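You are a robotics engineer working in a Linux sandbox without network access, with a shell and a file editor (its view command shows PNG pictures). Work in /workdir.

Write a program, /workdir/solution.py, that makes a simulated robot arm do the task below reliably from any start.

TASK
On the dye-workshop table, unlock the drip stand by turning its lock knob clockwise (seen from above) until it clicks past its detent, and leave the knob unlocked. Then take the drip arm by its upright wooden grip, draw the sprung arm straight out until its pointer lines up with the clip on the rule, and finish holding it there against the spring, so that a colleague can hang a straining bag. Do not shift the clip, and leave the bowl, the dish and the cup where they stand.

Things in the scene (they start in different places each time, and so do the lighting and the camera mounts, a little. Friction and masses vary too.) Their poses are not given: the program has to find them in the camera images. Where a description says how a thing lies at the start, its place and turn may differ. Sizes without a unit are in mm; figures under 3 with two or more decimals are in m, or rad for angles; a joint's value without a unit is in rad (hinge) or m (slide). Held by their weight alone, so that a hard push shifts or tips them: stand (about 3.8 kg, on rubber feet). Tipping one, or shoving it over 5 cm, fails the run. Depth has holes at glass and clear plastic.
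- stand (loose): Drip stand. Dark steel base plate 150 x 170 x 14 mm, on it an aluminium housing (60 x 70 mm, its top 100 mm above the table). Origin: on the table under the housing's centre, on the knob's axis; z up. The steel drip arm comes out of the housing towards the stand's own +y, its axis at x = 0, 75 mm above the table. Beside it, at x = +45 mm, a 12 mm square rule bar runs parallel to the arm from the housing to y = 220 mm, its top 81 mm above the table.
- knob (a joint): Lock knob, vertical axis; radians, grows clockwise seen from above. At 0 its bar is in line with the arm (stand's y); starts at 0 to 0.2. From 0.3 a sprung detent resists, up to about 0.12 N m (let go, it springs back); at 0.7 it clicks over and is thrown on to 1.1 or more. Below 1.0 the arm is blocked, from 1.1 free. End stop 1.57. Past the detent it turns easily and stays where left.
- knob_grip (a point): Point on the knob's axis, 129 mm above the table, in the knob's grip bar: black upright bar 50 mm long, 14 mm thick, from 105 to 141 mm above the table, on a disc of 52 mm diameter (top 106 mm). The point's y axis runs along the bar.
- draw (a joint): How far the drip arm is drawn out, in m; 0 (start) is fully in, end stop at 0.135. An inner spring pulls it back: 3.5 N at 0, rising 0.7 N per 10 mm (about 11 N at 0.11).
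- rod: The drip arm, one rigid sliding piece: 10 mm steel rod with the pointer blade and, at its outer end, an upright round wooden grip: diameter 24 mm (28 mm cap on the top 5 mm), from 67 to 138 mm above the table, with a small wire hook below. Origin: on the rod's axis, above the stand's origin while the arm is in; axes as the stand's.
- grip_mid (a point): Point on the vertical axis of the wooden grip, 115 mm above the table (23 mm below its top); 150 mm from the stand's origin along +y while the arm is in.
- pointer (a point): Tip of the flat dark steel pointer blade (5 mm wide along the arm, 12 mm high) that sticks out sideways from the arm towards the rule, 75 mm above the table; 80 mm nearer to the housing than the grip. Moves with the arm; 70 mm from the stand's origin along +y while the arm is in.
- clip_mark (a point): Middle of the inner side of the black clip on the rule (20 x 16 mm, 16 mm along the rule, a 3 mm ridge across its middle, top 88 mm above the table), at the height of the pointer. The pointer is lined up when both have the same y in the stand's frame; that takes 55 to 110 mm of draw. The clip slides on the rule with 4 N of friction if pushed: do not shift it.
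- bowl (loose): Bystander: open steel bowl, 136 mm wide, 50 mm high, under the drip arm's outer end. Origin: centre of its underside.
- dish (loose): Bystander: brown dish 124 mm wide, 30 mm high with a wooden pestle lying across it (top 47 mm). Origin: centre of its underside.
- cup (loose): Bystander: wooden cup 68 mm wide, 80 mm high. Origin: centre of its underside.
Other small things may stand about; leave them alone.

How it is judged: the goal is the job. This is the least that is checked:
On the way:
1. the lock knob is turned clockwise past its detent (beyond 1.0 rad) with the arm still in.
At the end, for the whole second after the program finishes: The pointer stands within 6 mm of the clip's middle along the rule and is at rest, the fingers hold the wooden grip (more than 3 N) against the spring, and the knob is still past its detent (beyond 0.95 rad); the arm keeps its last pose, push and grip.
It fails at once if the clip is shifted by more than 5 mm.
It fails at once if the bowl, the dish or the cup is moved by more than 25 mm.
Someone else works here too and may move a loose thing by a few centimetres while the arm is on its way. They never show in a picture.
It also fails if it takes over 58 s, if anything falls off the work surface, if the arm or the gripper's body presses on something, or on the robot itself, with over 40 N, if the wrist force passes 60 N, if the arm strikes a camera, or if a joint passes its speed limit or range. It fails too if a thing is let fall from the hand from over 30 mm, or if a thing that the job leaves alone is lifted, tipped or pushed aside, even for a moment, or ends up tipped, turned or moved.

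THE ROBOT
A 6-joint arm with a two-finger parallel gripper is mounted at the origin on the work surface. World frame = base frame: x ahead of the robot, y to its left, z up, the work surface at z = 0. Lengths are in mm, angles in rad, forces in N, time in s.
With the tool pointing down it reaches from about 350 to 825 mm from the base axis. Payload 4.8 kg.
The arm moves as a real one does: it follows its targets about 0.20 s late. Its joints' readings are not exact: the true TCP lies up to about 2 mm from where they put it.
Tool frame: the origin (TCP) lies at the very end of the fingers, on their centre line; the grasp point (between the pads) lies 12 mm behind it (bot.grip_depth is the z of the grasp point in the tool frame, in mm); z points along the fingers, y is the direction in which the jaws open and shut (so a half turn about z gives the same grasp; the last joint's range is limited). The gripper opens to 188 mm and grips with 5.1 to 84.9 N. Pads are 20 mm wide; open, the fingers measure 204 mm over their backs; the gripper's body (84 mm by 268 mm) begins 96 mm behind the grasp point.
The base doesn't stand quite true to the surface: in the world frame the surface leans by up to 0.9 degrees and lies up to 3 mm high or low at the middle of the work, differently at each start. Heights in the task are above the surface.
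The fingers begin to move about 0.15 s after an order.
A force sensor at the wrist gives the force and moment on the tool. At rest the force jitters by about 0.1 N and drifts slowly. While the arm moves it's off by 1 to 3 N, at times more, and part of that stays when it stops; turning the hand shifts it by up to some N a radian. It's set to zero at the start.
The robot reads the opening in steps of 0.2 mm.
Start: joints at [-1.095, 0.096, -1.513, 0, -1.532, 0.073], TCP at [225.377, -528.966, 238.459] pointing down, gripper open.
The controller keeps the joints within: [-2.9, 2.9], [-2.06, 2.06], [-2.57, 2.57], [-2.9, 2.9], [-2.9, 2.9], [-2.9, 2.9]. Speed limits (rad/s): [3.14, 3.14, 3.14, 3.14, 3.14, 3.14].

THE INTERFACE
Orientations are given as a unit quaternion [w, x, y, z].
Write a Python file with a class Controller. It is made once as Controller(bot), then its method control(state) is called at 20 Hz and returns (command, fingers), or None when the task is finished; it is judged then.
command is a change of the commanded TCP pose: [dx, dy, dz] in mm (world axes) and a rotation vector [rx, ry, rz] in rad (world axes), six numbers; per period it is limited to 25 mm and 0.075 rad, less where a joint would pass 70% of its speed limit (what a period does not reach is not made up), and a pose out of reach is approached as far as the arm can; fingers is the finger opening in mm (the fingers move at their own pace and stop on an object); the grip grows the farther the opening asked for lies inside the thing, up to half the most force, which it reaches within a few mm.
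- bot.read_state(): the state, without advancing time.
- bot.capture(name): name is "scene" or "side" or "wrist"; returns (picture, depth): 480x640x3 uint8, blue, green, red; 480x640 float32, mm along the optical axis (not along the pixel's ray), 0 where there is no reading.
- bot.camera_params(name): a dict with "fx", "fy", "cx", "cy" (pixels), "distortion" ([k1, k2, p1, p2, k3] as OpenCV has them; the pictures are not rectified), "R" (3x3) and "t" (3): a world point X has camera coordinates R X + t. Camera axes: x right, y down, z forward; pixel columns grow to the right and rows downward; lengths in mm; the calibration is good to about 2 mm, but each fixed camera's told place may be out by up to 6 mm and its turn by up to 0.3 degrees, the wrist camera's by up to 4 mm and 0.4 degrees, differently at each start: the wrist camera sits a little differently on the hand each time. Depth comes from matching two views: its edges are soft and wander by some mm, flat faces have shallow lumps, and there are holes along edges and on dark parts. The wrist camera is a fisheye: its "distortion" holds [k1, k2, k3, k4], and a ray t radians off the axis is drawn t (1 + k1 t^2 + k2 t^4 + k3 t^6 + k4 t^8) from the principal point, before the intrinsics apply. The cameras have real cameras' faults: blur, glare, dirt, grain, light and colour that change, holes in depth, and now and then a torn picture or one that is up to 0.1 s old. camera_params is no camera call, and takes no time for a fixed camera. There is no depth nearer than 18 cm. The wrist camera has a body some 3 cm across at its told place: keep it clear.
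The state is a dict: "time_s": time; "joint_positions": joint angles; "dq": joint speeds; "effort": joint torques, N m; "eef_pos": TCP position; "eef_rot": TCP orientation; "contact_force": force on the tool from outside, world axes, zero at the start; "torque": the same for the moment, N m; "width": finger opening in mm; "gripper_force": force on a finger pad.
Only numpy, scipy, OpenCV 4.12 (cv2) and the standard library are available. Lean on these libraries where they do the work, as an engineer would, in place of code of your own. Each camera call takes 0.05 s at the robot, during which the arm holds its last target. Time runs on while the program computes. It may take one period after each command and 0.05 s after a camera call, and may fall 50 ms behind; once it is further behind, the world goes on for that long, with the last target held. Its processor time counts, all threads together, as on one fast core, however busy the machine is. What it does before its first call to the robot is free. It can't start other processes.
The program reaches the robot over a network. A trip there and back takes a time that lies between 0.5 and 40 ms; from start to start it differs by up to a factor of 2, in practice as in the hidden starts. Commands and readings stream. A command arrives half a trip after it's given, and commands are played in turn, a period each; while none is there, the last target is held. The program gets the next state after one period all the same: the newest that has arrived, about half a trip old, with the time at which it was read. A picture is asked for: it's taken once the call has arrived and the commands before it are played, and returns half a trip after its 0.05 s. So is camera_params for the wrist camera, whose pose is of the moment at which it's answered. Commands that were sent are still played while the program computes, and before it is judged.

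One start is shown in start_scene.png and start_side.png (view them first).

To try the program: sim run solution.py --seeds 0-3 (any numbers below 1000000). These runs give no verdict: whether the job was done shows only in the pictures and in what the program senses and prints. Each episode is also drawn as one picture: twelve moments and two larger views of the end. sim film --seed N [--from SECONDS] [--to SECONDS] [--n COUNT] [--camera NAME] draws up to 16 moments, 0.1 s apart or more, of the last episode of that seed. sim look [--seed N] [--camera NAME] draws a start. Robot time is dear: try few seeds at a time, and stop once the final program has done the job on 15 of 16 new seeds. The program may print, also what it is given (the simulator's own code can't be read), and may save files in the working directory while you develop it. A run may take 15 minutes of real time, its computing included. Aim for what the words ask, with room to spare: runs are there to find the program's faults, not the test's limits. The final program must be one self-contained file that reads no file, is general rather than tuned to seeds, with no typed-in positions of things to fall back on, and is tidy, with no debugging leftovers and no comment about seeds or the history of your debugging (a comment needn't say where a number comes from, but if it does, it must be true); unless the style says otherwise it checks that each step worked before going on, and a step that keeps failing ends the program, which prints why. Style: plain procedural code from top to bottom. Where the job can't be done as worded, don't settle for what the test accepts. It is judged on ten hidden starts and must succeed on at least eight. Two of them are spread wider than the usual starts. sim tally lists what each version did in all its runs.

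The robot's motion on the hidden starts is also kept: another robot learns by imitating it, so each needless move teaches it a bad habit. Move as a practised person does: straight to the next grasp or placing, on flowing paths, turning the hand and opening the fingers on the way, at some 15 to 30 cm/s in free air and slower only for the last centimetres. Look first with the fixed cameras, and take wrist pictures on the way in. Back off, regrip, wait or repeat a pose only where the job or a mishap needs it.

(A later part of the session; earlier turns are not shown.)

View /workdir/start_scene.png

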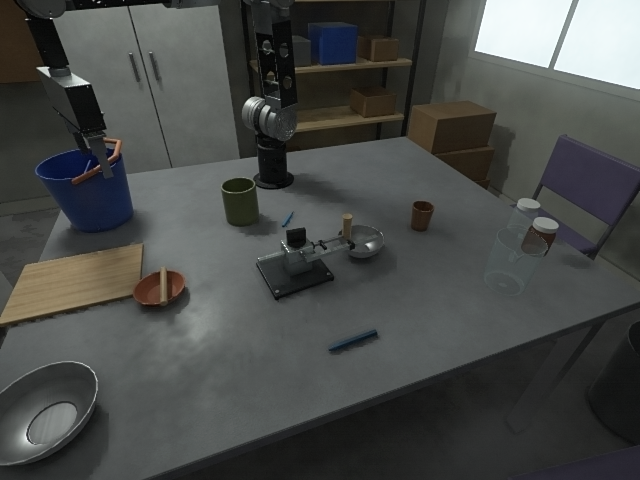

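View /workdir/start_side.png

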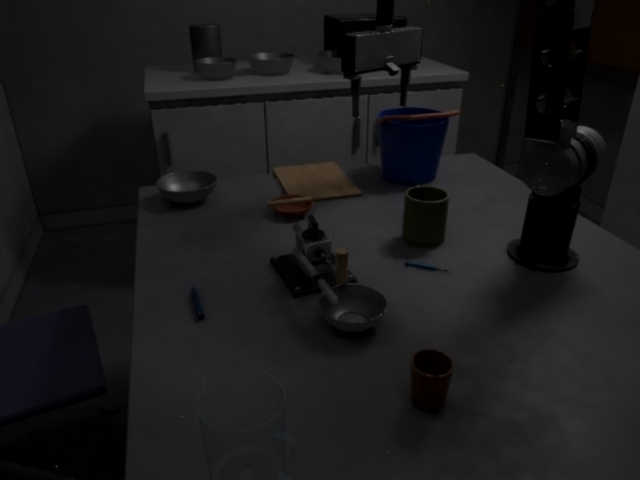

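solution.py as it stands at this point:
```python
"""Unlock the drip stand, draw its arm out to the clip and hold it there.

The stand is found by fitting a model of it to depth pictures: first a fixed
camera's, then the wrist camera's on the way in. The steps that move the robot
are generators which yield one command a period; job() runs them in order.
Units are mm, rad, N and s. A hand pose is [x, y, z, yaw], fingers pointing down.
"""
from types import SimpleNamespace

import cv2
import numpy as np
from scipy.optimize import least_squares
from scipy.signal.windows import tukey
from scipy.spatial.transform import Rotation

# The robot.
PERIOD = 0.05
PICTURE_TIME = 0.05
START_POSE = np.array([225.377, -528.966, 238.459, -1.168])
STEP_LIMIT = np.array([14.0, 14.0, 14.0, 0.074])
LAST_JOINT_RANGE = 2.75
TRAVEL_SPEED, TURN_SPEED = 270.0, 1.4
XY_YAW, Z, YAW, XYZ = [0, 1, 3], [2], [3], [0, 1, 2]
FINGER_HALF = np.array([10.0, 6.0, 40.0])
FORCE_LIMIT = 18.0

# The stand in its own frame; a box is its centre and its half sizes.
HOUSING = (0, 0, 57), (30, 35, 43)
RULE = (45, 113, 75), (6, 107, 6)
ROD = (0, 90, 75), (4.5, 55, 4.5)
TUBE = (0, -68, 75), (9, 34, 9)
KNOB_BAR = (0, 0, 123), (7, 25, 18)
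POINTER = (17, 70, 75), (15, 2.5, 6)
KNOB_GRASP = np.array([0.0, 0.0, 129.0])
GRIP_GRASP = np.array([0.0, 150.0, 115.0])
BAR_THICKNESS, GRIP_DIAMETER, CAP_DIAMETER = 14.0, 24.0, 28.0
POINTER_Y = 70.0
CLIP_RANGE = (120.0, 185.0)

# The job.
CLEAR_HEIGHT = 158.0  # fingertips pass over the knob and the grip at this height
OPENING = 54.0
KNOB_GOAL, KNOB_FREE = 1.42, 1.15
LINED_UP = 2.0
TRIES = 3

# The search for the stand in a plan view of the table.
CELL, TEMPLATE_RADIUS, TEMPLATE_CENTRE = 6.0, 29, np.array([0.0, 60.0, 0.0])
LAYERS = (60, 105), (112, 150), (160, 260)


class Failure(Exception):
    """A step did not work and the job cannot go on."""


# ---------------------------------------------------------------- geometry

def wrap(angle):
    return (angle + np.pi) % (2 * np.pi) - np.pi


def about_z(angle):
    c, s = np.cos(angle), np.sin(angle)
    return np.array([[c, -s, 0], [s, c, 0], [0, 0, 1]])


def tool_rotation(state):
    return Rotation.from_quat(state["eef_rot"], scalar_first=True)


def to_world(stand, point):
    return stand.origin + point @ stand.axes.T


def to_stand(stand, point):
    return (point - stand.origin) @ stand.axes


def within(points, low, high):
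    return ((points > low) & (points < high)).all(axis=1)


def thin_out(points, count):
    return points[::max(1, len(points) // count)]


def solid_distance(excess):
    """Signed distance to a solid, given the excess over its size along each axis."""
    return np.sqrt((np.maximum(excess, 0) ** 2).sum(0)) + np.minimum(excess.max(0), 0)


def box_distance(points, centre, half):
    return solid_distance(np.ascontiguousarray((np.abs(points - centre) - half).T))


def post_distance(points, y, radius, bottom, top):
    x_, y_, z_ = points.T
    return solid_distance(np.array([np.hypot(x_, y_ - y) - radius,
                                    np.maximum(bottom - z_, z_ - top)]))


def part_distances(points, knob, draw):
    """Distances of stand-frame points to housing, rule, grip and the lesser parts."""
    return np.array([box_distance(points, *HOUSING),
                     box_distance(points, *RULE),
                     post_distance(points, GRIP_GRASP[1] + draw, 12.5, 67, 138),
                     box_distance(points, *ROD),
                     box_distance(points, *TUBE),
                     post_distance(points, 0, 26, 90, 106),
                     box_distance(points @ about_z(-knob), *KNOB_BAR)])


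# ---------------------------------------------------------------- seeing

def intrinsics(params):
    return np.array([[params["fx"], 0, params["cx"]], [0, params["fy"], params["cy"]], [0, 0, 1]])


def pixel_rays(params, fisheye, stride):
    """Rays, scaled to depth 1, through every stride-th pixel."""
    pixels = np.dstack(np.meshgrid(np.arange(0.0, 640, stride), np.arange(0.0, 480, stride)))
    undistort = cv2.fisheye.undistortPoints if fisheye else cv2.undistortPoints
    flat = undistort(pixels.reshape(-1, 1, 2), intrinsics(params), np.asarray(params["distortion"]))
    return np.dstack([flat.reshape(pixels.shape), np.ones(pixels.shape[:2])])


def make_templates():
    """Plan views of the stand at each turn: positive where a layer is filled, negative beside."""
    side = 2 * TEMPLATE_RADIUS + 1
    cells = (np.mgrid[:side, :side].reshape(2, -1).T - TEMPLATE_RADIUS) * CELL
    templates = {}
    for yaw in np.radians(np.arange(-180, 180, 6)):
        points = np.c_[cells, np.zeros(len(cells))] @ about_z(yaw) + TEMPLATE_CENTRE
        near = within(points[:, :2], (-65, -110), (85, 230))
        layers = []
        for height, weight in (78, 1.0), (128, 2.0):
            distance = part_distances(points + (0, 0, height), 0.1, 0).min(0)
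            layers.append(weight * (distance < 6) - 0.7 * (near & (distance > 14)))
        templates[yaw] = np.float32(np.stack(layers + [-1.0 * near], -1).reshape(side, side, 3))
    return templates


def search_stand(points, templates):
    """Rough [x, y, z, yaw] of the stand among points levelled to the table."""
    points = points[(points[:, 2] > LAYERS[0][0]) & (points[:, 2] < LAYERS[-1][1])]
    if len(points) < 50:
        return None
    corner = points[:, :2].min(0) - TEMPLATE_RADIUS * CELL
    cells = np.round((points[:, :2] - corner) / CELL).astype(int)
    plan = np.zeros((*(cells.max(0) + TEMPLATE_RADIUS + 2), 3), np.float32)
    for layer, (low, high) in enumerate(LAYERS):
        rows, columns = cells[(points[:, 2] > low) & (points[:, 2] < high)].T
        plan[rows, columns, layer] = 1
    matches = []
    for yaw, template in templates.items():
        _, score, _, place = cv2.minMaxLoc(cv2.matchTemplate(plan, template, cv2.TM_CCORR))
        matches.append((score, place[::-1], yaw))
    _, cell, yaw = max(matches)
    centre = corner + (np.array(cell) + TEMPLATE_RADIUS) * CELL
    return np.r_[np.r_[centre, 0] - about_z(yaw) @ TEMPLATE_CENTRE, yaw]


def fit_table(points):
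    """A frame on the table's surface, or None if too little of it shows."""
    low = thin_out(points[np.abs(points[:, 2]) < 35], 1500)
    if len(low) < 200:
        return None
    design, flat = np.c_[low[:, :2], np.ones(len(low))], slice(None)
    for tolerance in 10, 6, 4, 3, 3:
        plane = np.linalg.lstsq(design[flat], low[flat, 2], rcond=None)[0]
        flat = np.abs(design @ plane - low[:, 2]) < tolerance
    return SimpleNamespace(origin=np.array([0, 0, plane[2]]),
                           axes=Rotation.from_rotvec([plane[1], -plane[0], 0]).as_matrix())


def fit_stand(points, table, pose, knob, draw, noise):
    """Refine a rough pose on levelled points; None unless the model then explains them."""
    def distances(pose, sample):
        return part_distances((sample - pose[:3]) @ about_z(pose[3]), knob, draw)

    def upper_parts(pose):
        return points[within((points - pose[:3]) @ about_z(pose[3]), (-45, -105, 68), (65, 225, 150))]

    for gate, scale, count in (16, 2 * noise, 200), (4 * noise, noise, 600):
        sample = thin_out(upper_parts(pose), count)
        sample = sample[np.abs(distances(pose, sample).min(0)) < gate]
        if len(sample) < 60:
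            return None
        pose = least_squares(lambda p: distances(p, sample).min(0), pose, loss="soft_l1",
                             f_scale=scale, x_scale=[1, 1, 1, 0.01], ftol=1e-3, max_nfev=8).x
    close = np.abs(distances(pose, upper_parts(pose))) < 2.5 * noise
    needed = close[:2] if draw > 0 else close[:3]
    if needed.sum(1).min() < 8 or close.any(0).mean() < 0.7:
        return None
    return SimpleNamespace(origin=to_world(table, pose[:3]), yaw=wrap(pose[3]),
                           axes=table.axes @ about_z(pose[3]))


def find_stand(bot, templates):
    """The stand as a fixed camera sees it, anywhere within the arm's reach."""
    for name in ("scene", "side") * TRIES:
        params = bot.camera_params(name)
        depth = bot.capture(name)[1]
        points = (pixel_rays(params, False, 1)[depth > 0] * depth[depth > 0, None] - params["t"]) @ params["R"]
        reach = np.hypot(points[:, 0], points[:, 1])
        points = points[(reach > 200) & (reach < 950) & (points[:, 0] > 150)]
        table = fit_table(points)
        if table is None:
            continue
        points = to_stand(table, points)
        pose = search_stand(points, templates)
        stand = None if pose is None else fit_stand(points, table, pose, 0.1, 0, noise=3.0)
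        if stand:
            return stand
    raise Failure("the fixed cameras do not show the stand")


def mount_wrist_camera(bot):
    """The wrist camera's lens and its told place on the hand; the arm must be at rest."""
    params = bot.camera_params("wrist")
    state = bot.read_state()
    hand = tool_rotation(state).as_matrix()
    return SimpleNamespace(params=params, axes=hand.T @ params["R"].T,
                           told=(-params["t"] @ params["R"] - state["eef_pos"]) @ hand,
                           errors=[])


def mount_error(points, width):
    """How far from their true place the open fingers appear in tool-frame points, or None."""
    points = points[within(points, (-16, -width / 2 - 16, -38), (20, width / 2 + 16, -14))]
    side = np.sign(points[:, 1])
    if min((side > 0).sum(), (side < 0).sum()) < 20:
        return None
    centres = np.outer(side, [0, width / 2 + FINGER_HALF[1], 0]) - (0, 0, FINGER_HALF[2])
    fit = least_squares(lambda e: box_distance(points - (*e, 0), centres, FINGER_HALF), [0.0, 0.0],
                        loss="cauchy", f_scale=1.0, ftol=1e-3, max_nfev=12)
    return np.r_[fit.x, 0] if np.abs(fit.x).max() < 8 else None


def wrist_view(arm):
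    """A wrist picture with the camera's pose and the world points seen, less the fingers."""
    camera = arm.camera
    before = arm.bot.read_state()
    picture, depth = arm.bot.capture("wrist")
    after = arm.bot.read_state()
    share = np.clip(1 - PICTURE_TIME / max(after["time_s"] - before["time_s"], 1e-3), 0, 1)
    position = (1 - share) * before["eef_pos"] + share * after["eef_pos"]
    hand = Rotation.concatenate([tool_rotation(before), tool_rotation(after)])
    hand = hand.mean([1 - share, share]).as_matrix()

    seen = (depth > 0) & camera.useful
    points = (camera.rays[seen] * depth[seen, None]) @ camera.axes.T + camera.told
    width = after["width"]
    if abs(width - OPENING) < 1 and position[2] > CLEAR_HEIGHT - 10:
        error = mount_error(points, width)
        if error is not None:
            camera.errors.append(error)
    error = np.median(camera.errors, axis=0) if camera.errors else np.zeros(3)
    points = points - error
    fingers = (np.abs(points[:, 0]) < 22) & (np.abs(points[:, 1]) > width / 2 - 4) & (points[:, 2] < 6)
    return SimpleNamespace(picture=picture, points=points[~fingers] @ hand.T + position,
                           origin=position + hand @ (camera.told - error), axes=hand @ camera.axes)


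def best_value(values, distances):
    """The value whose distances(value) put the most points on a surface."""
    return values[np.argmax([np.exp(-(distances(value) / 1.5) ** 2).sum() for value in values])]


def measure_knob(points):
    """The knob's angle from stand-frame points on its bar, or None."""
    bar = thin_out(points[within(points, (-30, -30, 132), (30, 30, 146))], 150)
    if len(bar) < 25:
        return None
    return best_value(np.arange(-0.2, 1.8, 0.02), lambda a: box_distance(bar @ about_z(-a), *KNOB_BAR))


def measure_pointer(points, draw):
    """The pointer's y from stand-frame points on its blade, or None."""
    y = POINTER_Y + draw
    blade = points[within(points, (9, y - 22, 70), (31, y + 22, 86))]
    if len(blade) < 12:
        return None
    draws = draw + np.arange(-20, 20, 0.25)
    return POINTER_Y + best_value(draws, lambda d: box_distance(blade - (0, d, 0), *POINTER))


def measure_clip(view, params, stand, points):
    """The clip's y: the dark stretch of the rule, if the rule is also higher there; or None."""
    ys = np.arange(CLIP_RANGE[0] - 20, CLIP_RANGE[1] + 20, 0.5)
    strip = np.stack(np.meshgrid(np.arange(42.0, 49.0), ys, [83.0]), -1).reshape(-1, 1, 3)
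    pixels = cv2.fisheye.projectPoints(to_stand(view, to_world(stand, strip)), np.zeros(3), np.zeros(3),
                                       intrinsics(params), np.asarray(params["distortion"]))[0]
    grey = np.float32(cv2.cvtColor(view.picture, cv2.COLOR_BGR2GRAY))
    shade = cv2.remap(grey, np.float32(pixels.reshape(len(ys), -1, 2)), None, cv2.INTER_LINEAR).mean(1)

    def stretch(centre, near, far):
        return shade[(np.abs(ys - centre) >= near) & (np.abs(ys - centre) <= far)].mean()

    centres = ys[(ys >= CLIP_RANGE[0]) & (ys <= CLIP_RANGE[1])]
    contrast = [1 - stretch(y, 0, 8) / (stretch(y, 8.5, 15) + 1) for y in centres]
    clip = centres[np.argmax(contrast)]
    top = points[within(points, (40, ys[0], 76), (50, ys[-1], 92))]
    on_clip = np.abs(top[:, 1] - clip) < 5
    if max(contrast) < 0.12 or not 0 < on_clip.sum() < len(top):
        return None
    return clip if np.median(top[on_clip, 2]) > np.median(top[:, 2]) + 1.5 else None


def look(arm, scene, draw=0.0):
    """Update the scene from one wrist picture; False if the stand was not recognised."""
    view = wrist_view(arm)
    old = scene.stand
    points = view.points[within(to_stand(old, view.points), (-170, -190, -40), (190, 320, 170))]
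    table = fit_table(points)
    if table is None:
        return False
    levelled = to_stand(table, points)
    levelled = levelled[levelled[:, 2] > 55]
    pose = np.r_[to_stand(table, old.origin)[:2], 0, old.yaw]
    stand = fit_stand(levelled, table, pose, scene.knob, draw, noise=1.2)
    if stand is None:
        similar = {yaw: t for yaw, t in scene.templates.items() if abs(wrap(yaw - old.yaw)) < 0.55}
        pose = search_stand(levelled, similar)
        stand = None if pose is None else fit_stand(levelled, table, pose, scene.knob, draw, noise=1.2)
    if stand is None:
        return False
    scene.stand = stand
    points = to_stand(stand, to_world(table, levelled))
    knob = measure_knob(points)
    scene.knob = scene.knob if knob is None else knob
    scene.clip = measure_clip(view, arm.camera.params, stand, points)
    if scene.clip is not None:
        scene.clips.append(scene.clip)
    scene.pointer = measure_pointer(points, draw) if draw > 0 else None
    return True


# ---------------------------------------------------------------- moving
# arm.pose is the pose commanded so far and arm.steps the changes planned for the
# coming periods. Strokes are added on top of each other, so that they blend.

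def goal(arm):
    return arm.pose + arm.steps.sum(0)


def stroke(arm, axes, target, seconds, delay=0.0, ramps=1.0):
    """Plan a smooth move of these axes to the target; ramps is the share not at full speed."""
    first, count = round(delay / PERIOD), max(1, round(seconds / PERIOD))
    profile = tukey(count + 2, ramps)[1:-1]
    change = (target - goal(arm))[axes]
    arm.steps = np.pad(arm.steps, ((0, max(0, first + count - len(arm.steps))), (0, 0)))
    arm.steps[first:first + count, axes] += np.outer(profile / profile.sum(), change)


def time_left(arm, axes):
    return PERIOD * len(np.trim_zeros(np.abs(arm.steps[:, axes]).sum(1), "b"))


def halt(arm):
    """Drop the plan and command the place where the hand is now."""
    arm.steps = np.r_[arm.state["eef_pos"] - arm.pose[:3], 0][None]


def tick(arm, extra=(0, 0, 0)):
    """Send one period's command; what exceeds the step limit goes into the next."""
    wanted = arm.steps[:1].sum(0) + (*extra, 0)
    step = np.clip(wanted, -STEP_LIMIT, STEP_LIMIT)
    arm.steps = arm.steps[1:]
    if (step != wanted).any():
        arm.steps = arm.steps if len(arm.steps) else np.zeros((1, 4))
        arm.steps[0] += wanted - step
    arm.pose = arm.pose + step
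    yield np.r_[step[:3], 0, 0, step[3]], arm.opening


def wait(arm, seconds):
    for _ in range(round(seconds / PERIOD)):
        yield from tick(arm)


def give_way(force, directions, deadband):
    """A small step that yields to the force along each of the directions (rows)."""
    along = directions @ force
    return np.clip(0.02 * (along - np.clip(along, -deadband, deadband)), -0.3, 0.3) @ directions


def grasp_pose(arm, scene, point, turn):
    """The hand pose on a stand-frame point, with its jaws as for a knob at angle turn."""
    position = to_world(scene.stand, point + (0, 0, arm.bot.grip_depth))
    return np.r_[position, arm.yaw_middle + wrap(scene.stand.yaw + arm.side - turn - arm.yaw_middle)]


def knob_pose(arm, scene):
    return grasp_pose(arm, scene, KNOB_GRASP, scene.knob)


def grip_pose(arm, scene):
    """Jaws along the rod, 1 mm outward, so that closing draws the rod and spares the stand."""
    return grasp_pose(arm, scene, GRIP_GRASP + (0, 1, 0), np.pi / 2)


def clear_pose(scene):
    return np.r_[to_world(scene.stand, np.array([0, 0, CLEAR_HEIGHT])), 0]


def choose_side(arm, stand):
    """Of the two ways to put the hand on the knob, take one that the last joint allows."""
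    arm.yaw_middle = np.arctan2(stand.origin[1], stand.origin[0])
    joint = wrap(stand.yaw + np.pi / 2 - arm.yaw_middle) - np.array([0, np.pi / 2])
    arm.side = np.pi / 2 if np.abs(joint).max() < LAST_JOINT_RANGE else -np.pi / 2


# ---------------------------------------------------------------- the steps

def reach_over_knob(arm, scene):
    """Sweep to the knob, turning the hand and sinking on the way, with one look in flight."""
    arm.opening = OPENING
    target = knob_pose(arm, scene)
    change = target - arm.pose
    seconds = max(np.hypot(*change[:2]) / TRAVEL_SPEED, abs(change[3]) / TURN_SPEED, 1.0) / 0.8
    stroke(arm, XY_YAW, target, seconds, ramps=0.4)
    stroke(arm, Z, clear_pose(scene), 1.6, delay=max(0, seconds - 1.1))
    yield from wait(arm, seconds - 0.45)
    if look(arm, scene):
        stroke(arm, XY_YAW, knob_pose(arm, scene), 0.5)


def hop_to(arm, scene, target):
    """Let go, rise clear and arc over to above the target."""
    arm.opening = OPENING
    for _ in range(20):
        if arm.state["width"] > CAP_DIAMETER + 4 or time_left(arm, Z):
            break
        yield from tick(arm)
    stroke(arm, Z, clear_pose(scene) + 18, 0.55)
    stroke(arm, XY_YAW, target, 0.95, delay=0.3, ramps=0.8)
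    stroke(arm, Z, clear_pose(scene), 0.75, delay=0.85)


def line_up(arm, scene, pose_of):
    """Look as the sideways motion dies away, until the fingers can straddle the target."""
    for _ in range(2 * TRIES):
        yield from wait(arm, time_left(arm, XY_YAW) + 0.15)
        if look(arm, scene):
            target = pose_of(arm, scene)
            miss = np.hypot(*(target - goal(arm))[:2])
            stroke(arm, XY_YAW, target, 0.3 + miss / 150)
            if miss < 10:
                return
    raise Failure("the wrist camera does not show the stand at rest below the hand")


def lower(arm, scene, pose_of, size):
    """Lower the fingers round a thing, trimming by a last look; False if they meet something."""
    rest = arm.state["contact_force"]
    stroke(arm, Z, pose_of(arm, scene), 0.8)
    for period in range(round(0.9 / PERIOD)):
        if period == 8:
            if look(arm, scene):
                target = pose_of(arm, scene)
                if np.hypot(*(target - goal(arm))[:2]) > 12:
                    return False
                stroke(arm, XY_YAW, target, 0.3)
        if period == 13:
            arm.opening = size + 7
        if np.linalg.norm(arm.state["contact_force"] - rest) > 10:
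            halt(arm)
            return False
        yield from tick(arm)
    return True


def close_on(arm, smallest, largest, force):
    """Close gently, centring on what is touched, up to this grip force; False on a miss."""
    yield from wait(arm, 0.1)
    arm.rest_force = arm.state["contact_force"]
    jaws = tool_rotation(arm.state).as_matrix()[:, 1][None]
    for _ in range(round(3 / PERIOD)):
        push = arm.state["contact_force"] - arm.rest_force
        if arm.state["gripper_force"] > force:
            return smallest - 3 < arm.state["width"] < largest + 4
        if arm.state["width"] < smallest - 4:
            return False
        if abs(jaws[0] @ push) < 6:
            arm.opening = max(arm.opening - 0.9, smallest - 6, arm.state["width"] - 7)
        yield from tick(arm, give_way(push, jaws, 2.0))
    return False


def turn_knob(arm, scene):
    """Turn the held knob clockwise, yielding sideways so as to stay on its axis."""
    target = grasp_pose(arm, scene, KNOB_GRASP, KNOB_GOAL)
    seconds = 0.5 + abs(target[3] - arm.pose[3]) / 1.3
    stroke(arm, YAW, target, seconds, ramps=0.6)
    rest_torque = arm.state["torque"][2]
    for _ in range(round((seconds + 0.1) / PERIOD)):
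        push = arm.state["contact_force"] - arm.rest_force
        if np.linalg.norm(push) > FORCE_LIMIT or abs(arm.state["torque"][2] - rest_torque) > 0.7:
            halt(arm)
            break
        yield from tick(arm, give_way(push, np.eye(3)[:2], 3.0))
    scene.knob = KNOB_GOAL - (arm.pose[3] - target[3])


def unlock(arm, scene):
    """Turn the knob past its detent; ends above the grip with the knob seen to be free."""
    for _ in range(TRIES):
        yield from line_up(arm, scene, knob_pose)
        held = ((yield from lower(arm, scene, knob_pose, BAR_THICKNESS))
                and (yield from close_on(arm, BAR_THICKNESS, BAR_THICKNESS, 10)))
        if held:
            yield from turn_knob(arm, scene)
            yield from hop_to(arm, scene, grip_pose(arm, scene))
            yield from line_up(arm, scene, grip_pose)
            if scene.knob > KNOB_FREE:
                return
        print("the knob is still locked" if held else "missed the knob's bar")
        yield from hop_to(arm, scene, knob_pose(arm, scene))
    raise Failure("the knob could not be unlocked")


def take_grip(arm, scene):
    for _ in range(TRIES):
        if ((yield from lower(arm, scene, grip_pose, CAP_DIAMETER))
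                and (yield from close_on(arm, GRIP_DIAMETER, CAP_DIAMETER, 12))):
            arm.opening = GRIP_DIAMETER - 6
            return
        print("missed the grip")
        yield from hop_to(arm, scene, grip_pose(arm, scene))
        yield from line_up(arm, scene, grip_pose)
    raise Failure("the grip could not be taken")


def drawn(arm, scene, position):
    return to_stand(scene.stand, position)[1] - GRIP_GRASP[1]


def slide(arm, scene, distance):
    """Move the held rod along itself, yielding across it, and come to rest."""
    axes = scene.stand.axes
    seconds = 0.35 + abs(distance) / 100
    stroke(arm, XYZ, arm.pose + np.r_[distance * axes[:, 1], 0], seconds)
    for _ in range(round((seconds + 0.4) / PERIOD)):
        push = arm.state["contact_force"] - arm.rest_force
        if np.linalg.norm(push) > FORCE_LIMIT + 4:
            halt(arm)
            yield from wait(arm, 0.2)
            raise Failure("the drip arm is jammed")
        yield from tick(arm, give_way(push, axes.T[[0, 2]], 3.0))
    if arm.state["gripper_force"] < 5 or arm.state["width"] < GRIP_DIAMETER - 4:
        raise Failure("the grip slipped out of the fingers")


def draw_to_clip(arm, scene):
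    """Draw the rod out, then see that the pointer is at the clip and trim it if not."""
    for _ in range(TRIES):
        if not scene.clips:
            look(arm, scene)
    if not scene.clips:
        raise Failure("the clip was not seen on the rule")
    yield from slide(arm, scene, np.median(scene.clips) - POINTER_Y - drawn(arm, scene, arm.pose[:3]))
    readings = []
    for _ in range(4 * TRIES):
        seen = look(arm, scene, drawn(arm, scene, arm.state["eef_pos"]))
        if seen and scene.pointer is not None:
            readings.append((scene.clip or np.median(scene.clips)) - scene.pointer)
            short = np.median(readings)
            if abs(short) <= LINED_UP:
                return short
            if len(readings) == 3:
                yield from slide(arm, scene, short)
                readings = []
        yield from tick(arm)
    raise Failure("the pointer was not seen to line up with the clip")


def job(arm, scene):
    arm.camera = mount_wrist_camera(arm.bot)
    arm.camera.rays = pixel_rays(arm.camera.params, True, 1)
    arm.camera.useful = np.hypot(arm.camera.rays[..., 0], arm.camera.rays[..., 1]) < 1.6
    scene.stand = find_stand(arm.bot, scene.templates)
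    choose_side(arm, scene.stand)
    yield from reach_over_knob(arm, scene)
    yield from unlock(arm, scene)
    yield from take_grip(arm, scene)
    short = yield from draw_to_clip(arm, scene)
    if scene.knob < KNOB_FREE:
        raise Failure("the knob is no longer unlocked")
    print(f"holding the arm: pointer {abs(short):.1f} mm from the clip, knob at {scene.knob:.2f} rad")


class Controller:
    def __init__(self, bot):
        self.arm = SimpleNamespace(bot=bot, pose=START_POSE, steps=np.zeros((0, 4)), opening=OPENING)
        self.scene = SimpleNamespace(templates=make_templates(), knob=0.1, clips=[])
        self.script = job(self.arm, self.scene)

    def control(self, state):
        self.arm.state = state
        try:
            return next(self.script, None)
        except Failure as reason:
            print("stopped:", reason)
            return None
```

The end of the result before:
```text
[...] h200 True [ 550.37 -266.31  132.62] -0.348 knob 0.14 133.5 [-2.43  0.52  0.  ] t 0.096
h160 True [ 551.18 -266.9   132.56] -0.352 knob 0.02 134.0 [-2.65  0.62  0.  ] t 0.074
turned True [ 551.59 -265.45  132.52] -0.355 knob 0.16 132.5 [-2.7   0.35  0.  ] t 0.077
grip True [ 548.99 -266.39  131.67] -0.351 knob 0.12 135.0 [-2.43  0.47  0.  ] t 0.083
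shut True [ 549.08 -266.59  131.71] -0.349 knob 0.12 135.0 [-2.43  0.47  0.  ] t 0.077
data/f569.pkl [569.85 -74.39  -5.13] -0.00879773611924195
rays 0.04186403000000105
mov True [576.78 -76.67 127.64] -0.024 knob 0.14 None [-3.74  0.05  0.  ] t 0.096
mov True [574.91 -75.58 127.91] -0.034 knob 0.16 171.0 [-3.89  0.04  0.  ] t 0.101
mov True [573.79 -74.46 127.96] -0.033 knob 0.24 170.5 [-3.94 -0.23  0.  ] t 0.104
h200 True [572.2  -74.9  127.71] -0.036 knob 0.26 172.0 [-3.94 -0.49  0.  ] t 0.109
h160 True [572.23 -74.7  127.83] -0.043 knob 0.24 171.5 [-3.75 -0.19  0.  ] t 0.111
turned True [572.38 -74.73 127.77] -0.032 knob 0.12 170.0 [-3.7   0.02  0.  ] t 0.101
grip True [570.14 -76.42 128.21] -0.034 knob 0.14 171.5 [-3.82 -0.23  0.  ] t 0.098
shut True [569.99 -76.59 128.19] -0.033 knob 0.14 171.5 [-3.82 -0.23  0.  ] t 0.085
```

```bash
cd /workdir; python3 - <<'E'
s=open('solution.py').read()
a=s.index('def best_value');b=s.index('def measure_clip')
s=s[:a]+'''def measure_knob(points):
    """The knob's angle from stand-frame points on top of its bar, or None."""
    bar = points[within(points, (-30, -30, 136), (30, 30, 146)), :2]
    if len(bar) < 40:
        return None
    spread, axes = np.linalg.eigh(np.cov(bar.T))
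    if spread[1] < 3 * spread[0]:
        return None
    return (np.arctan2(*axes[:, 1]) + np.pi / 4) % np.pi - np.pi / 4


def measure_pointer(points, draw):
    """The pointer's y from stand-frame points on top of its blade, or None."""
    y = POINTER_Y + draw
    blade = points[within(points, (9, y - 22, 76), (31, y + 22, 86)), 1]
    return np.median(blade) if len(blade) >= 10 else None


'''+s[b:]
s=s.replace('POINTER = (17, 70, 75), (15, 2.5, 6)\n','')
s=s.replace('''    return ((points > low) & (points < high)).all(axis=1)''','''    return np.all([(values > a) & (values < b) for values, a, b in zip(points.T, low, high)], axis=0)''')
s=s.replace('''def pixel_rays(params, fisheye, stride):
    """Rays, scaled to depth 1, through every stride-th pixel."""
    pixels = np.dstack(np.meshgrid(np.arange(0.0, 640, stride), np.arange(0.0, 480, stride)))''','''def pixel_rays(params, fisheye):
    """The ray through each pixel, scaled to depth 1."""
    pixels = np.dstack(np.meshgrid(np.arange(640.0), np.arange(480.0)))''')
s=s.replace('pixel_rays(params, False, 1)','pixel_rays(params, False)')
s=s.replace('''    return SimpleNamespace(params=params, axes=hand.T @ params["R"].T,
                           told=(-params["t"] @ params["R"] - state["eef_pos"]) @ hand,
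                           errors=[])''','''    axes = hand.T @ params["R"].T
    rays = pixel_rays(params, True).reshape(-1, 3)
    central = np.flatnonzero(np.hypot(rays[:, 0], rays[:, 1]) < 1.3)
    return SimpleNamespace(params=params, axes=axes, pixels=central, rays=rays[central] @ axes.T,
                           told=(-params["t"] @ params["R"] - state["eef_pos"]) @ hand, errors=[])''')
s=s.replace('''    seen = (depth > 0) & camera.useful
    points = (camera.rays[seen] * depth[seen, None]) @ camera.axes.T + camera.told
''','''    depth = depth.ravel()[camera.pixels]
    points = (camera.rays * depth[:, None] + camera.told).compress(depth > 0, axis=0)
''')
s=s.replace('''    arm.camera.rays = pixel_rays(arm.camera.params, True, 1)
    arm.camera.useful = np.hypot(arm.camera.rays[..., 0], arm.camera.rays[..., 1]) < 1.6
''','')
s=s.replace('''    def stretch(centre, near, far):
        return shade[(np.abs(ys - centre) >= near) & (np.abs(ys - centre) <= far)].mean()

    centres = ys[(ys >= CLIP_RANGE[0]) & (ys <= CLIP_RANGE[1])]
    contrast = [1 - stretch(y, 0, 8) / (stretch(y, 8.5, 15) + 1) for y in centres]
''','''    centres = ys[(ys >= CLIP_RANGE[0]) & (ys <= CLIP_RANGE[1])]
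    apart = np.abs(ys - centres[:, None])
    inside, beside = apart <= 8, (apart > 8) & (apart <= 15)
    contrast = 1 - (inside @ shade / inside.sum(1)) / (beside @ shade / beside.sum(1) + 1)
''').replace('''.mean(1)

    centres''','''.mean(1)
    centres''')
s=s.replace('''    corner = points[:, :2].min(0) - TEMPLATE_RADIUS * CELL
''','''    corner = points[:, :2].min(0) - TEMPLATE_RADIUS * CELL
''')
open('solution.py','w').write(s)
s=open('off.py').read()
s='\n'.join(l for l in s.split('\n') if 'camera.rays' not in l)
open('off.py','w').write(s)
E
OMP_NUM_THREADS=1 python3 -m cProfile -s cumtime off.py | head -100 | cut -c1-150
```

```text
scene [ 474.87 -274.5    -9.01] 0.048 0.76
side [ 473.29 -279.77    0.87] 0.057 0.611
scene [508.83 -24.92   1.62] 0.276 0.77
side [502.64 -29.43  -1.52] 0.292 0.649
scene [ 548.26 -266.83    8.48] -0.328 0.648
side [ 543.43 -261.48    2.68] -0.442 0.62
scene [569.85 -74.39  -5.13] -0.009 0.685
side [582.4  -69.44  -5.17] -0.007 0.682
scene [613.03 -80.19   4.17] -0.282 0.69
side [624.42 -87.36   3.91] -0.31 0.626
scene [ 530.88 -261.61   -1.53] -0.158 0.672
side [ 529.45 -264.62   -3.7 ] -0.169 0.646
data/f510.pkl [508.83 -24.92   1.62] 0.2763275646352339
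mov False [510.46 -25.1  130.61] 0.276 knob 0.10 0 [-2.42 -3.62  0.  ] t 0.135
mov True [506.31 -23.17 130.39] 0.256 knob 0.09 149.0 [-2.72 -3.59  0.  ] t 0.068
mov True [504.65 -22.86 130.28] 0.253 knob 0.04 149.0 [-3.12 -3.72  0.  ] t 0.081
h200 True [503.43 -23.9  130.6 ] 0.248 knob 0.07 150.0 [-2.87 -3.43  0.  ] t 0.080
h160 True [503.75 -23.69 130.61] 0.252 knob 0.08 150.0 [-2.78 -4.04  0.  ] t 0.082
turned True [504.16 -24.05 130.73] 0.256 knob 0.04 149.5 [-2.84 -3.62  0.  ] t 0.080
grip True [502.65 -25.71 130.3 ] 0.258 knob 0.06 150.0 [-2.75 -3.78  0.  ] t 0.077
shut True [502.62 -25.89 130.36] 0.257 knob 0.07 150.0 [-2.75 -3.78  0.  ] t 0.067
data/f549.pkl [ 548.26 -266.83    8.48] -0.328285128357789
mov True [ 552.96 -266.87  133.43] -0.350 knob 0.19 132.5 [-2.36  0.45  0.  ] t 0.092
mov True [ 552.48 -265.26  132.61] -0.339 knob 0.16 133.0 [-2.39  0.67  0.  ] t 0.108
mov True [ 551.37 -266.55  132.45] -0.351 knob 0.16 134.0 [-2.5   0.91  0.  ] t 0.074
h200 True [ 550.55 -266.43  132.61] -0.348 knob 0.16 133.5 [-2.43  0.52  0.  ] t 0.095
h160 True [ 550.47 -266.67  132.63] -0.355 knob 0.14 134.0 [-2.65  0.62  0.  ] t 0.094
turned True [ 551.16 -265.78  132.63] -0.351 knob 0.14 133.0 [-2.7   0.35  0.  ] t 0.087
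grip True [ 549.   -266.25  131.75] -0.350 knob 0.14 134.5 [-2.43  0.47  0.  ] t 0.080
shut True [ 548.92 -266.33  131.66] -0.351 knob 0.14 134.5 [-2.43  0.47  0.  ] t 0.051
data/f569.pkl [569.85 -74.39  -5.13] -0.00879773611924195
mov False [569.5  -76.44 123.85] -0.009 knob 0.10 0 [-3.74  0.05  0.  ] t 0.150
mov True [574.98 -75.54 127.83] -0.035 knob 0.14 171.0 [-3.89  0.04  0.  ] t 0.085
mov True [573.8  -74.56 127.97] -0.033 knob 0.14 170.5 [-3.94 -0.23  0.  ] t 0.088
h200 True [572.13 -74.85 127.7 ] -0.037 knob 0.12 172.0 [-3.94 -0.49  0.  ] t 0.093
h160 True [572.11 -74.6  127.85] -0.046 knob 0.11 171.5 [-3.75 -0.19  0.  ] t 0.081
turned True [572.5  -74.77 127.75] -0.032 knob 0.13 170.0 [-3.7   0.02  0.  ] t 0.085
grip True [570.11 -76.39 128.22] -0.034 knob 0.13 171.5 [-3.82 -0.23  0.  ] t 0.090
shut True [569.98 -76.58 128.23] -0.033 knob 0.16 171.5 [-3.82 -0.23  0.  ] t 0.077
         1518547 function calls (1494995 primitive calls) in 15.003 seconds

   Ordered by: cumulative time

   ncalls  tottime  percall  cumtime  percall filename:lineno(function)
    883/1    0.087    0.000   15.104   15.104 {built-in method builtins.exec}
        1    0.014    0.014   15.104   15.104 off.py:1(<module>)
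       15    0.648    0.043   10.204    0.680 solution.py:198(find_stand)
       17    0.059    0.003    7.496    0.441 solution.py:142(search_stand)
      921    7.393    0.008    7.393    0.008 {matchTemplate}
       82    0.011    0.000    5.222    0.064 __init__.py:1(<module>)
       41    0.011    0.000    2.411    0.059 solution.py:175(fit_stand)
    865/5    0.012    0.000    2.194    0.439 <frozen importlib._bootstrap>:1349(_find_and_load)
    836/5    0.008    0.000    2.193    0.439 <frozen importlib._bootstrap>:1304(_find_and_load_unlocked)
    808/5    0.007    0.000    2.192    0.438 <frozen importlib._bootstrap>:911(_load_unlocked)
    659/5    0.004    0.000    2.192    0.438 <frozen importlib._bootstrap_external>:1017(exec_module)
      103    0.005    0.000    2.191    0.021 _util.py:684(inner)
  2001/11    0.005    0.000    2.188    0.199 <frozen importlib._bootstrap>:480(_call_with_frames_removed)
      103    0.015    0.000    2.185    0.021 least_squares.py:266(least_squares)
       24    0.048    0.002    2.106    0.088 solution.py:304(look)
        1    0.000    0.000    1.942    1.942 solution.py:1(<module>)
      103    0.003    0.000    1.743    0.017 trf.py:113(trf)
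      103    0.045    0.000    1.738    0.017 trf.py:415(trf_no_bounds)
   572/99    0.002    0.000    1.638    0.017 {built-in method builtins.__import__}
     2218    0.068    0.000    1.454    0.001 solution.py:101(part_distances)
     2098    0.070    0.000    1.342    0.001 solution.py:177(distances)
      529    0.038    0.000    1.334    0.003 _numdiff.py:278(approx_derivative)
     2378    0.014    0.000    1.311    0.001 _differentiable_functions.py:413(__call__)
     2378    0.006    0.000    1.288    0.001 least_squares.py:262(__call__)
     1975    0.006    0.000    1.242    0.001 solution.py:188(<lambda>)
      529    0.040    0.000    1.158    0.002 _numdiff.py:663(_dense_difference)
      529    0.004    0.000    1.106    0.002 _differentiable_functions.py:739(jac)
     1848    0.020    0.000    1.095    0.001 _numdiff.py:871(__call__)
      529    0.006    0.000    1.086    0.002 _differentiable_functions.py:702(_update_jac)
      426    0.012    0.000    1.076    0.003 _differentiable_functions.py:438(__call__)
        3    0.001    0.000    1.066    0.355 _support_alternative_backends.py:1(<module>)
  756/367    0.004    0.000    1.062    0.003 <frozen importlib._bootstrap>:1398(_handle_fromlist)
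        1    0.000    0.000    0.983    0.983 _signal_api.py:1(<module>)
    11493    0.421    0.000    0.944    0.000 solution.py:91(box_distance)
        1    0.000    0.000    0.885    0.885 _peak_finding.py:1(<module>)
       18    0.003    0.000    0.875    0.049 solution.py:118(pixel_rays)
    15929    0.382    0.000    0.643    0.000 solution.py:86(solid_distance)
        1    0.002    0.002    0.632    0.632 _stats_py.py:1(<module>)
        1    0.000    0.000    0.614    0.614 _optimize.py:1(<module>)
       15    0.561    0.037    0.561    0.037 {undistortPoints}
       24    0.256    0.011    0.558    0.023 solution.py:241(wrist_view)
   127/93    0.001    0.000    0.518    0.006 <frozen importlib._bootstrap_external>:1323(exec_module)
   127/93    0.044    0.000    0.516    0.006 {built-in method _imp.exec_dynamic}
      210    0.002    0.000    0.465    0.002 _docscrape.py:579(__init__)
     4436    0.235    0.000    0.418    0.000 solution.py:95(post_distance)
      216    0.004    0.000    0.417    0.002 _docscrape.py:140(__init__)
10426/9484    0.009    0.000    0.392    0.000 {built-in method builtins.hasattr}
      103    0.011    0.000    0.368    0.004 _differentiable_functions.py:533(__init__)
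        1    0.000    0.000    0.334    0.334 distributions.py:1(<module>)
      659    0.014    0.000    0.333    0.001 <frozen importlib._bootstrap_external>:1090(get_code)
        1    0.000    0.000    0.316    0.316 _util.py:1(<module>)
      216    0.012    0.000    0.315    0.001 _docscrape.py:388(_parse)
        1    0.000    0.000    0.313    0.313 _array_api.py:1(<module>)
      123    0.193    0.002    0.308    0.003 solution.py:180(upper_parts)
     1059    0.004    0.000    0.296    0.000 _differentiable_functions.py:696(_update_fun)
    40021    0.278    0.000    0.278    0.000 {method 'reduce' of 'numpy.ufunc' objects}
```

```bash
cd /workdir; python3 - <<'E'
s=open('solution.py').read()
a=s.index('def solid_distance');b=s.index('# ---------------------------------------------------------------- seeing')
s=s[:a]+'''def solid_distance(excess):
    """Signed distance to a solid, given the excess over its size along each axis."""
    return np.sqrt((np.maximum(excess, 0) ** 2).sum(0)) + np.minimum(excess.max(0), 0)


def part_distances(points, knob, draw):
    """Distances of stand-frame points to the stand's parts, one row a part."""
    offsets = np.ascontiguousarray(points.T)[:, None] - PARTS.T[:3, :, None]
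    offsets[1, GRIP] -= draw
    offsets[:, BAR] = about_z(knob) @ offsets[:, BAR]
    offsets[:2, ROUND] = np.hypot(*offsets[:2, ROUND]) * np.array([1, 0])[:, None, None]
    return solid_distance(np.abs(offsets) - PARTS.T[3:, :, None])


'''+s[b:]
a=s.index('# The stand in its own');b=s.index('KNOB_GRASP =')
s=s[:a]+'''# The stand in its own frame. A part is a box (centre, half sizes) or an upright cylinder in one.
PARTS = np.array([[0, 0, 57, 30, 35, 43],          # housing
                  [45, 113, 75, 6, 107, 6],        # rule
                  [0, 150, 102.5, 12.5, 12.5, 35.5],  # wooden grip
                  [0, 0, 98, 26, 26, 8],           # knob's disc
                  [0, 0, 123, 7, 25, 18],          # knob's bar
                  [0, 90, 75, 4.5, 55, 4.5],       # rod
                  [0, -68, 75, 9, 34, 9]])         # tube behind the housing
GRIP, BAR, ROUND = 2, 4, slice(2, 4)
'''+s[b:]
s=s.replace('''    fit = least_squares(lambda e: box_distance(points - (*e, 0), centres, FINGER_HALF), [0.0, 0.0],
                        loss="cauchy", f_scale=1.0, ftol=1e-3, max_nfev=12)''','''    fit = least_squares(lambda e: solid_distance((np.abs(points - centres - (*e, 0)) - FINGER_HALF).T),
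                        [0.0, 0.0], loss="cauchy", ftol=1e-3, max_nfev=12)''')
s=s.replace('6.0, 29,','8.0, 22,').replace('np.arange(-180, 180, 6)','np.arange(-180, 180, 8)').replace('(distance < 6) - 0.7 * (near & (distance > 14))','(distance < 8) - 0.7 * (near & (distance > 16))')
s=s.replace('''    def upper_parts(pose):''','''    points = points[points[:, 2] > 60]

    def upper_parts(pose):''')
s=s.replace('''    levelled = levelled[levelled[:, 2] > 55]
''','''    levelled = levelled[levelled[:, 2] > LAYERS[0][0]]
''').replace('''    points = points[points[:, 2] > 60]

''','').replace('''        points = to_stand(table, points)
''','''        points = to_stand(table, points)
        points = points[points[:, 2] > LAYERS[0][0]]
''').replace("points = points[(points[:, 2] > LAYERS[0][0]) & (points[:, 2] < LAYERS[-1][1])]","points = points[points[:, 2] < LAYERS[-1][1]]")
s=s.replace('(4 * noise, noise, 600)','(4 * noise, noise, 900)')
open('solution.py','w').write(s)
E
OMP_NUM_THREADS=1 python3 off.py
cat > devtail.py <<'E'

# ---- development logging
import pickle as _pk, time as _tm
_LOG=dict(ticks=[],looks=[],pics=[]);_look=look
def look(arm,scene,draw=0.0):
    t=_tm.process_time();t0=arm.state['time_s'];ok=_look(arm,scene,draw);t=_tm.process_time()-t
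    k=to_world(scene.stand,KNOB_GRASP);r=lambda v:None if v is None else round(float(v),1)
    print('look t%.2f z%.0f'%(t0,arm.state['eef_pos'][2]),ok,k.round(1),'yaw %.3f knob %.2f'%(scene.stand.yaw,scene.knob),'clip',r(getattr(scene,'clip',None)),'ptr',r(getattr(scene,'pointer',None)),'kin',r(draw+70) if draw else '',np.median(arm.camera.errors,0).round(1)[:2] if arm.camera.errors else None,'cpu %.3f'%t)
    _LOG['looks'].append((t0,ok,scene.stand,draw));return ok
_find=find_stand
def find_stand(b,t):
    s=_find(b,t);print('fixed',to_world(s,KNOB_GRASP).round(1),round(s.yaw,3));_LOG['first']=s;return s
class _Bot:
    def __init__(s,b):s.b=b;s.grip_depth=b.grip_depth;s.read_state=b.read_state;s.last=None
    def camera_params(s,n):p=s.b.camera_params(n);_LOG[n+'_p']=p;return p
    def capture(s,n):
        a=s.b.read_state();r=s.b.capture(n);_LOG['pics'].append((n,r,a,s.b.read_state()));return r
_C=Controller
class Controller(_C):
    def __init__(s,b):super().__init__(_Bot(b))
    def control(s,st):
        r=super().control(st);g=s.script;names=[]
        while g is not None and g.gi_frame is not None:names.append(g.gi_code.co_name);g=g.gi_yieldfrom
        names=[n for n in names if n not in('tick','wait')]
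        _LOG['ticks'].append((st,s.arm.pose.copy(),s.arm.opening,names[-1] if names else ''))
        if r is None:
            s.arm.bot.camera_params('side')
            s.arm.bot.capture('scene')
            o=_LOG['first'].origin;n='data/r_%d_%d.pkl'%(o[0],o[1]);print(n,'end t',st['time_s'])
            ph={}
            for a,_,_,p in _LOG['ticks']:
                ph.setdefault(p,[]).append(a['contact_force'])
            print({p:round(float(np.linalg.norm(np.array(f)-f[0],axis=1).max()),1) for p,f in ph.items()},'w',round(st['width'],1),'gf',round(st['gripper_force'],1),'F',(st['contact_force']-getattr(s.arm,'rest_force',0)).round(1))
            _pk.dump(_LOG,open(n,'wb'))
        return r
E
cat solution.py devtail.py > dev.py; sim run dev.py --seeds 0
```

```text
scene [ 474.82 -275.19   -8.98] 0.046 0.461
side [ 473.61 -279.85    0.81] 0.058 0.341
scene [508.79 -24.86   1.98] 0.274 0.426
side [502.35 -29.66  -0.66] 0.288 0.391
scene [ 548.01 -267.73    8.73] -0.329 0.429
side [ 543.78 -261.79    2.93] -0.439 0.39
scene [569.83 -73.68  -5.21] -0.01 0.452
side [581.81 -69.63  -4.79] -0.01 0.409
scene [612.95 -80.24   4.26] -0.282 0.412
side [624.31 -87.35   3.85] -0.31 0.412
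scene [ 530.61 -261.72   -1.11] -0.161 0.468
side [ 529.53 -264.23   -3.89] -0.162 0.386
data/f510.pkl [508.79 -24.86   1.98] 0.2742546470669467
mov False [510.41 -25.04 130.97] 0.274 knob 0.10 0 [-2.42 -3.62  0.  ] t 0.112
mov True [506.17 -23.49 130.44] 0.253 knob 0.08 149.5 [-2.72 -3.59  0.  ] t 0.068
mov True [504.77 -22.87 130.33] 0.251 knob 0.04 149.5 [-3.12 -3.72  0.  ] t 0.053
h200 True [504.29 -23.9  130.57] 0.253 knob 0.07 150.5 [-2.87 -3.43  0.  ] t 0.053
h160 True [503.74 -23.79 130.63] 0.254 knob 0.09 149.5 [-2.78 -4.04  0.  ] t 0.049
turned True [504.07 -23.73 130.69] 0.254 knob 0.03 149.0 [-2.84 -3.62  0.  ] t 0.044
grip True [502.81 -25.92 130.35] 0.260 knob 0.06 150.0 [-2.75 -3.78  0.  ] t 0.058
shut True [502.72 -25.88 130.26] 0.259 knob 0.08 150.0 [-2.75 -3.78  0.  ] t 0.049
data/f549.pkl [ 548.01 -267.73    8.73] -0.3293870817225417
mov True [ 553.07 -266.9   133.38] -0.356 knob 0.19 132.5 [-2.36  0.45  0.  ] t 0.047
mov True [ 552.2  -265.13  132.62] -0.340 knob 0.16 133.0 [-2.39  0.67  0.  ] t 0.043
mov True [ 550.74 -266.53  132.4 ] -0.353 knob 0.16 134.0 [-2.5   0.91  0.  ] t 0.041
h200 True [ 550.5  -266.57  132.61] -0.352 knob 0.15 134.0 [-2.43  0.52  0.  ] t 0.048
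h160 True [ 550.92 -266.88  132.54] -0.352 knob 0.13 134.0 [-2.65  0.62  0.  ] t 0.055
turned True [ 551.33 -265.7   132.6 ] -0.351 knob 0.14 132.5 [-2.7   0.35  0.  ] t 0.052
grip True [ 549.09 -266.32  131.76] -0.350 knob 0.14 134.5 [-2.43  0.47  0.  ] t 0.052
shut True [ 549.14 -266.26  131.67] -0.350 knob 0.14 134.5 [-2.43  0.47  0.  ] t 0.042
data/f569.pkl [569.83 -73.68  -5.21] -0.010047305417245411
mov False [569.48 -75.73 123.77] -0.010 knob 0.10 0 [-3.74  0.05  0.  ] t 0.100
mov True [575.1  -75.66 127.89] -0.036 knob 0.14 171.0 [-3.89  0.04  0.  ] t 0.056
mov True [574.   -74.6  127.83] -0.032 knob 0.14 170.5 [-3.94 -0.23  0.  ] t 0.055
h200 True [572.15 -74.76 127.78] -0.038 knob 0.12 171.5 [-3.94 -0.49  0.  ] t 0.055
h160 True [572.8  -74.53 127.78] -0.035 knob 0.12 171.0 [-3.75 -0.19  0.  ] t 0.046
turned True [572.57 -74.48 127.85] -0.032 knob 0.13 170.0 [-3.7   0.02  0.  ] t 0.046
grip True [570.08 -76.42 128.23] -0.032 knob 0.14 171.5 [-3.82 -0.23  0.  ] t 0.045
shut True [569.88 -76.74 128.28] -0.034 knob 0.15 172.0 [-3.82 -0.23  0.  ] t 0.042
seed 0: ran (13.45 s, 0.08 s of it while the program computed)
  peaks (forces smoothed over 0.04 s; joint_speed as a share of its limit): {'wrist_N': 10.25, 'joint_speed': 0.46}
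  printed:
    fixed [ 548.8 -269.3  137.6] -0.329
    look t1.77 z230 True [ 552.  -266.1  132.9] yaw -0.360 knob 0.12 clip 131.5 ptr None kin  [-2.6  0.3] cpu 0.071
    look t2.49 z184 True [ 550.1 -266.2  132. ] yaw -0.360 knob 0.13 clip 134.5 ptr None kin  [-2.6  0.5] cpu 0.070
    look t2.98 z162 True [ 550.7 -266.5  132.4] yaw -0.353 knob 0.15 clip 134.0 ptr None kin  [-2.6  0.6] cpu 0.075
    look t7.55 z176 True [ 549.7 -266.2  131.6] yaw -0.348 knob 1.40 clip 134.0 ptr None kin  [-2.7  0.6] cpu 0.087
    look t8.03 z156 True [ 549.1 -266.1  130.7] yaw -0.352 knob 1.39 clip 134.5 ptr None kin  [-2.7  0.6] cpu 0.071
    look t10.81 z108 True [ 549.2 -265.9  131.3] yaw -0.349 knob 1.39 clip 135.0 ptr 128.6 kin 126.7 [-2.7  0.6] cpu 0.074
    look t10.93 z108 True [ 549.7 -266.1  131.2] yaw -0.348 knob 1.39 clip 135.0 ptr 128.7 kin 126.7 [-2.7  0.6] cpu 0.071
    look t11.06 z108 True [ 549.2 -266.   131.2] yaw -0.350 knob 1.39 clip 135.0 ptr 128.7 kin 126.6 [-2.7  0.6] cpu 0.078
    look t11.99 z108 True [ 549.4 -266.1  131.3] yaw -0.348 knob 1.39 clip 135.0 ptr 134.5 kin 132.8 [-2.7  0.6] cpu 0.073
    holding the arm: pointer 0.5 mm from the clip, knob at 1.39 rad
    data/r_548_-267.pkl end t 11.9917
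    {'reach_over_knob': 4.7, 'line_up': 5.5, 'lower': 6.0, 'close_on': 4.6, 'turn_knob': 4.8, 'hop_to': 5.3, 'slide': 10.0, 'draw_to_clip': 2.0, '': 0.0} w 25.4 gf 42.4 F [-3.  -7.2  3.3]
seed 0 drawn, picture: /workdir/pics/film_10_0.png
1 run
```

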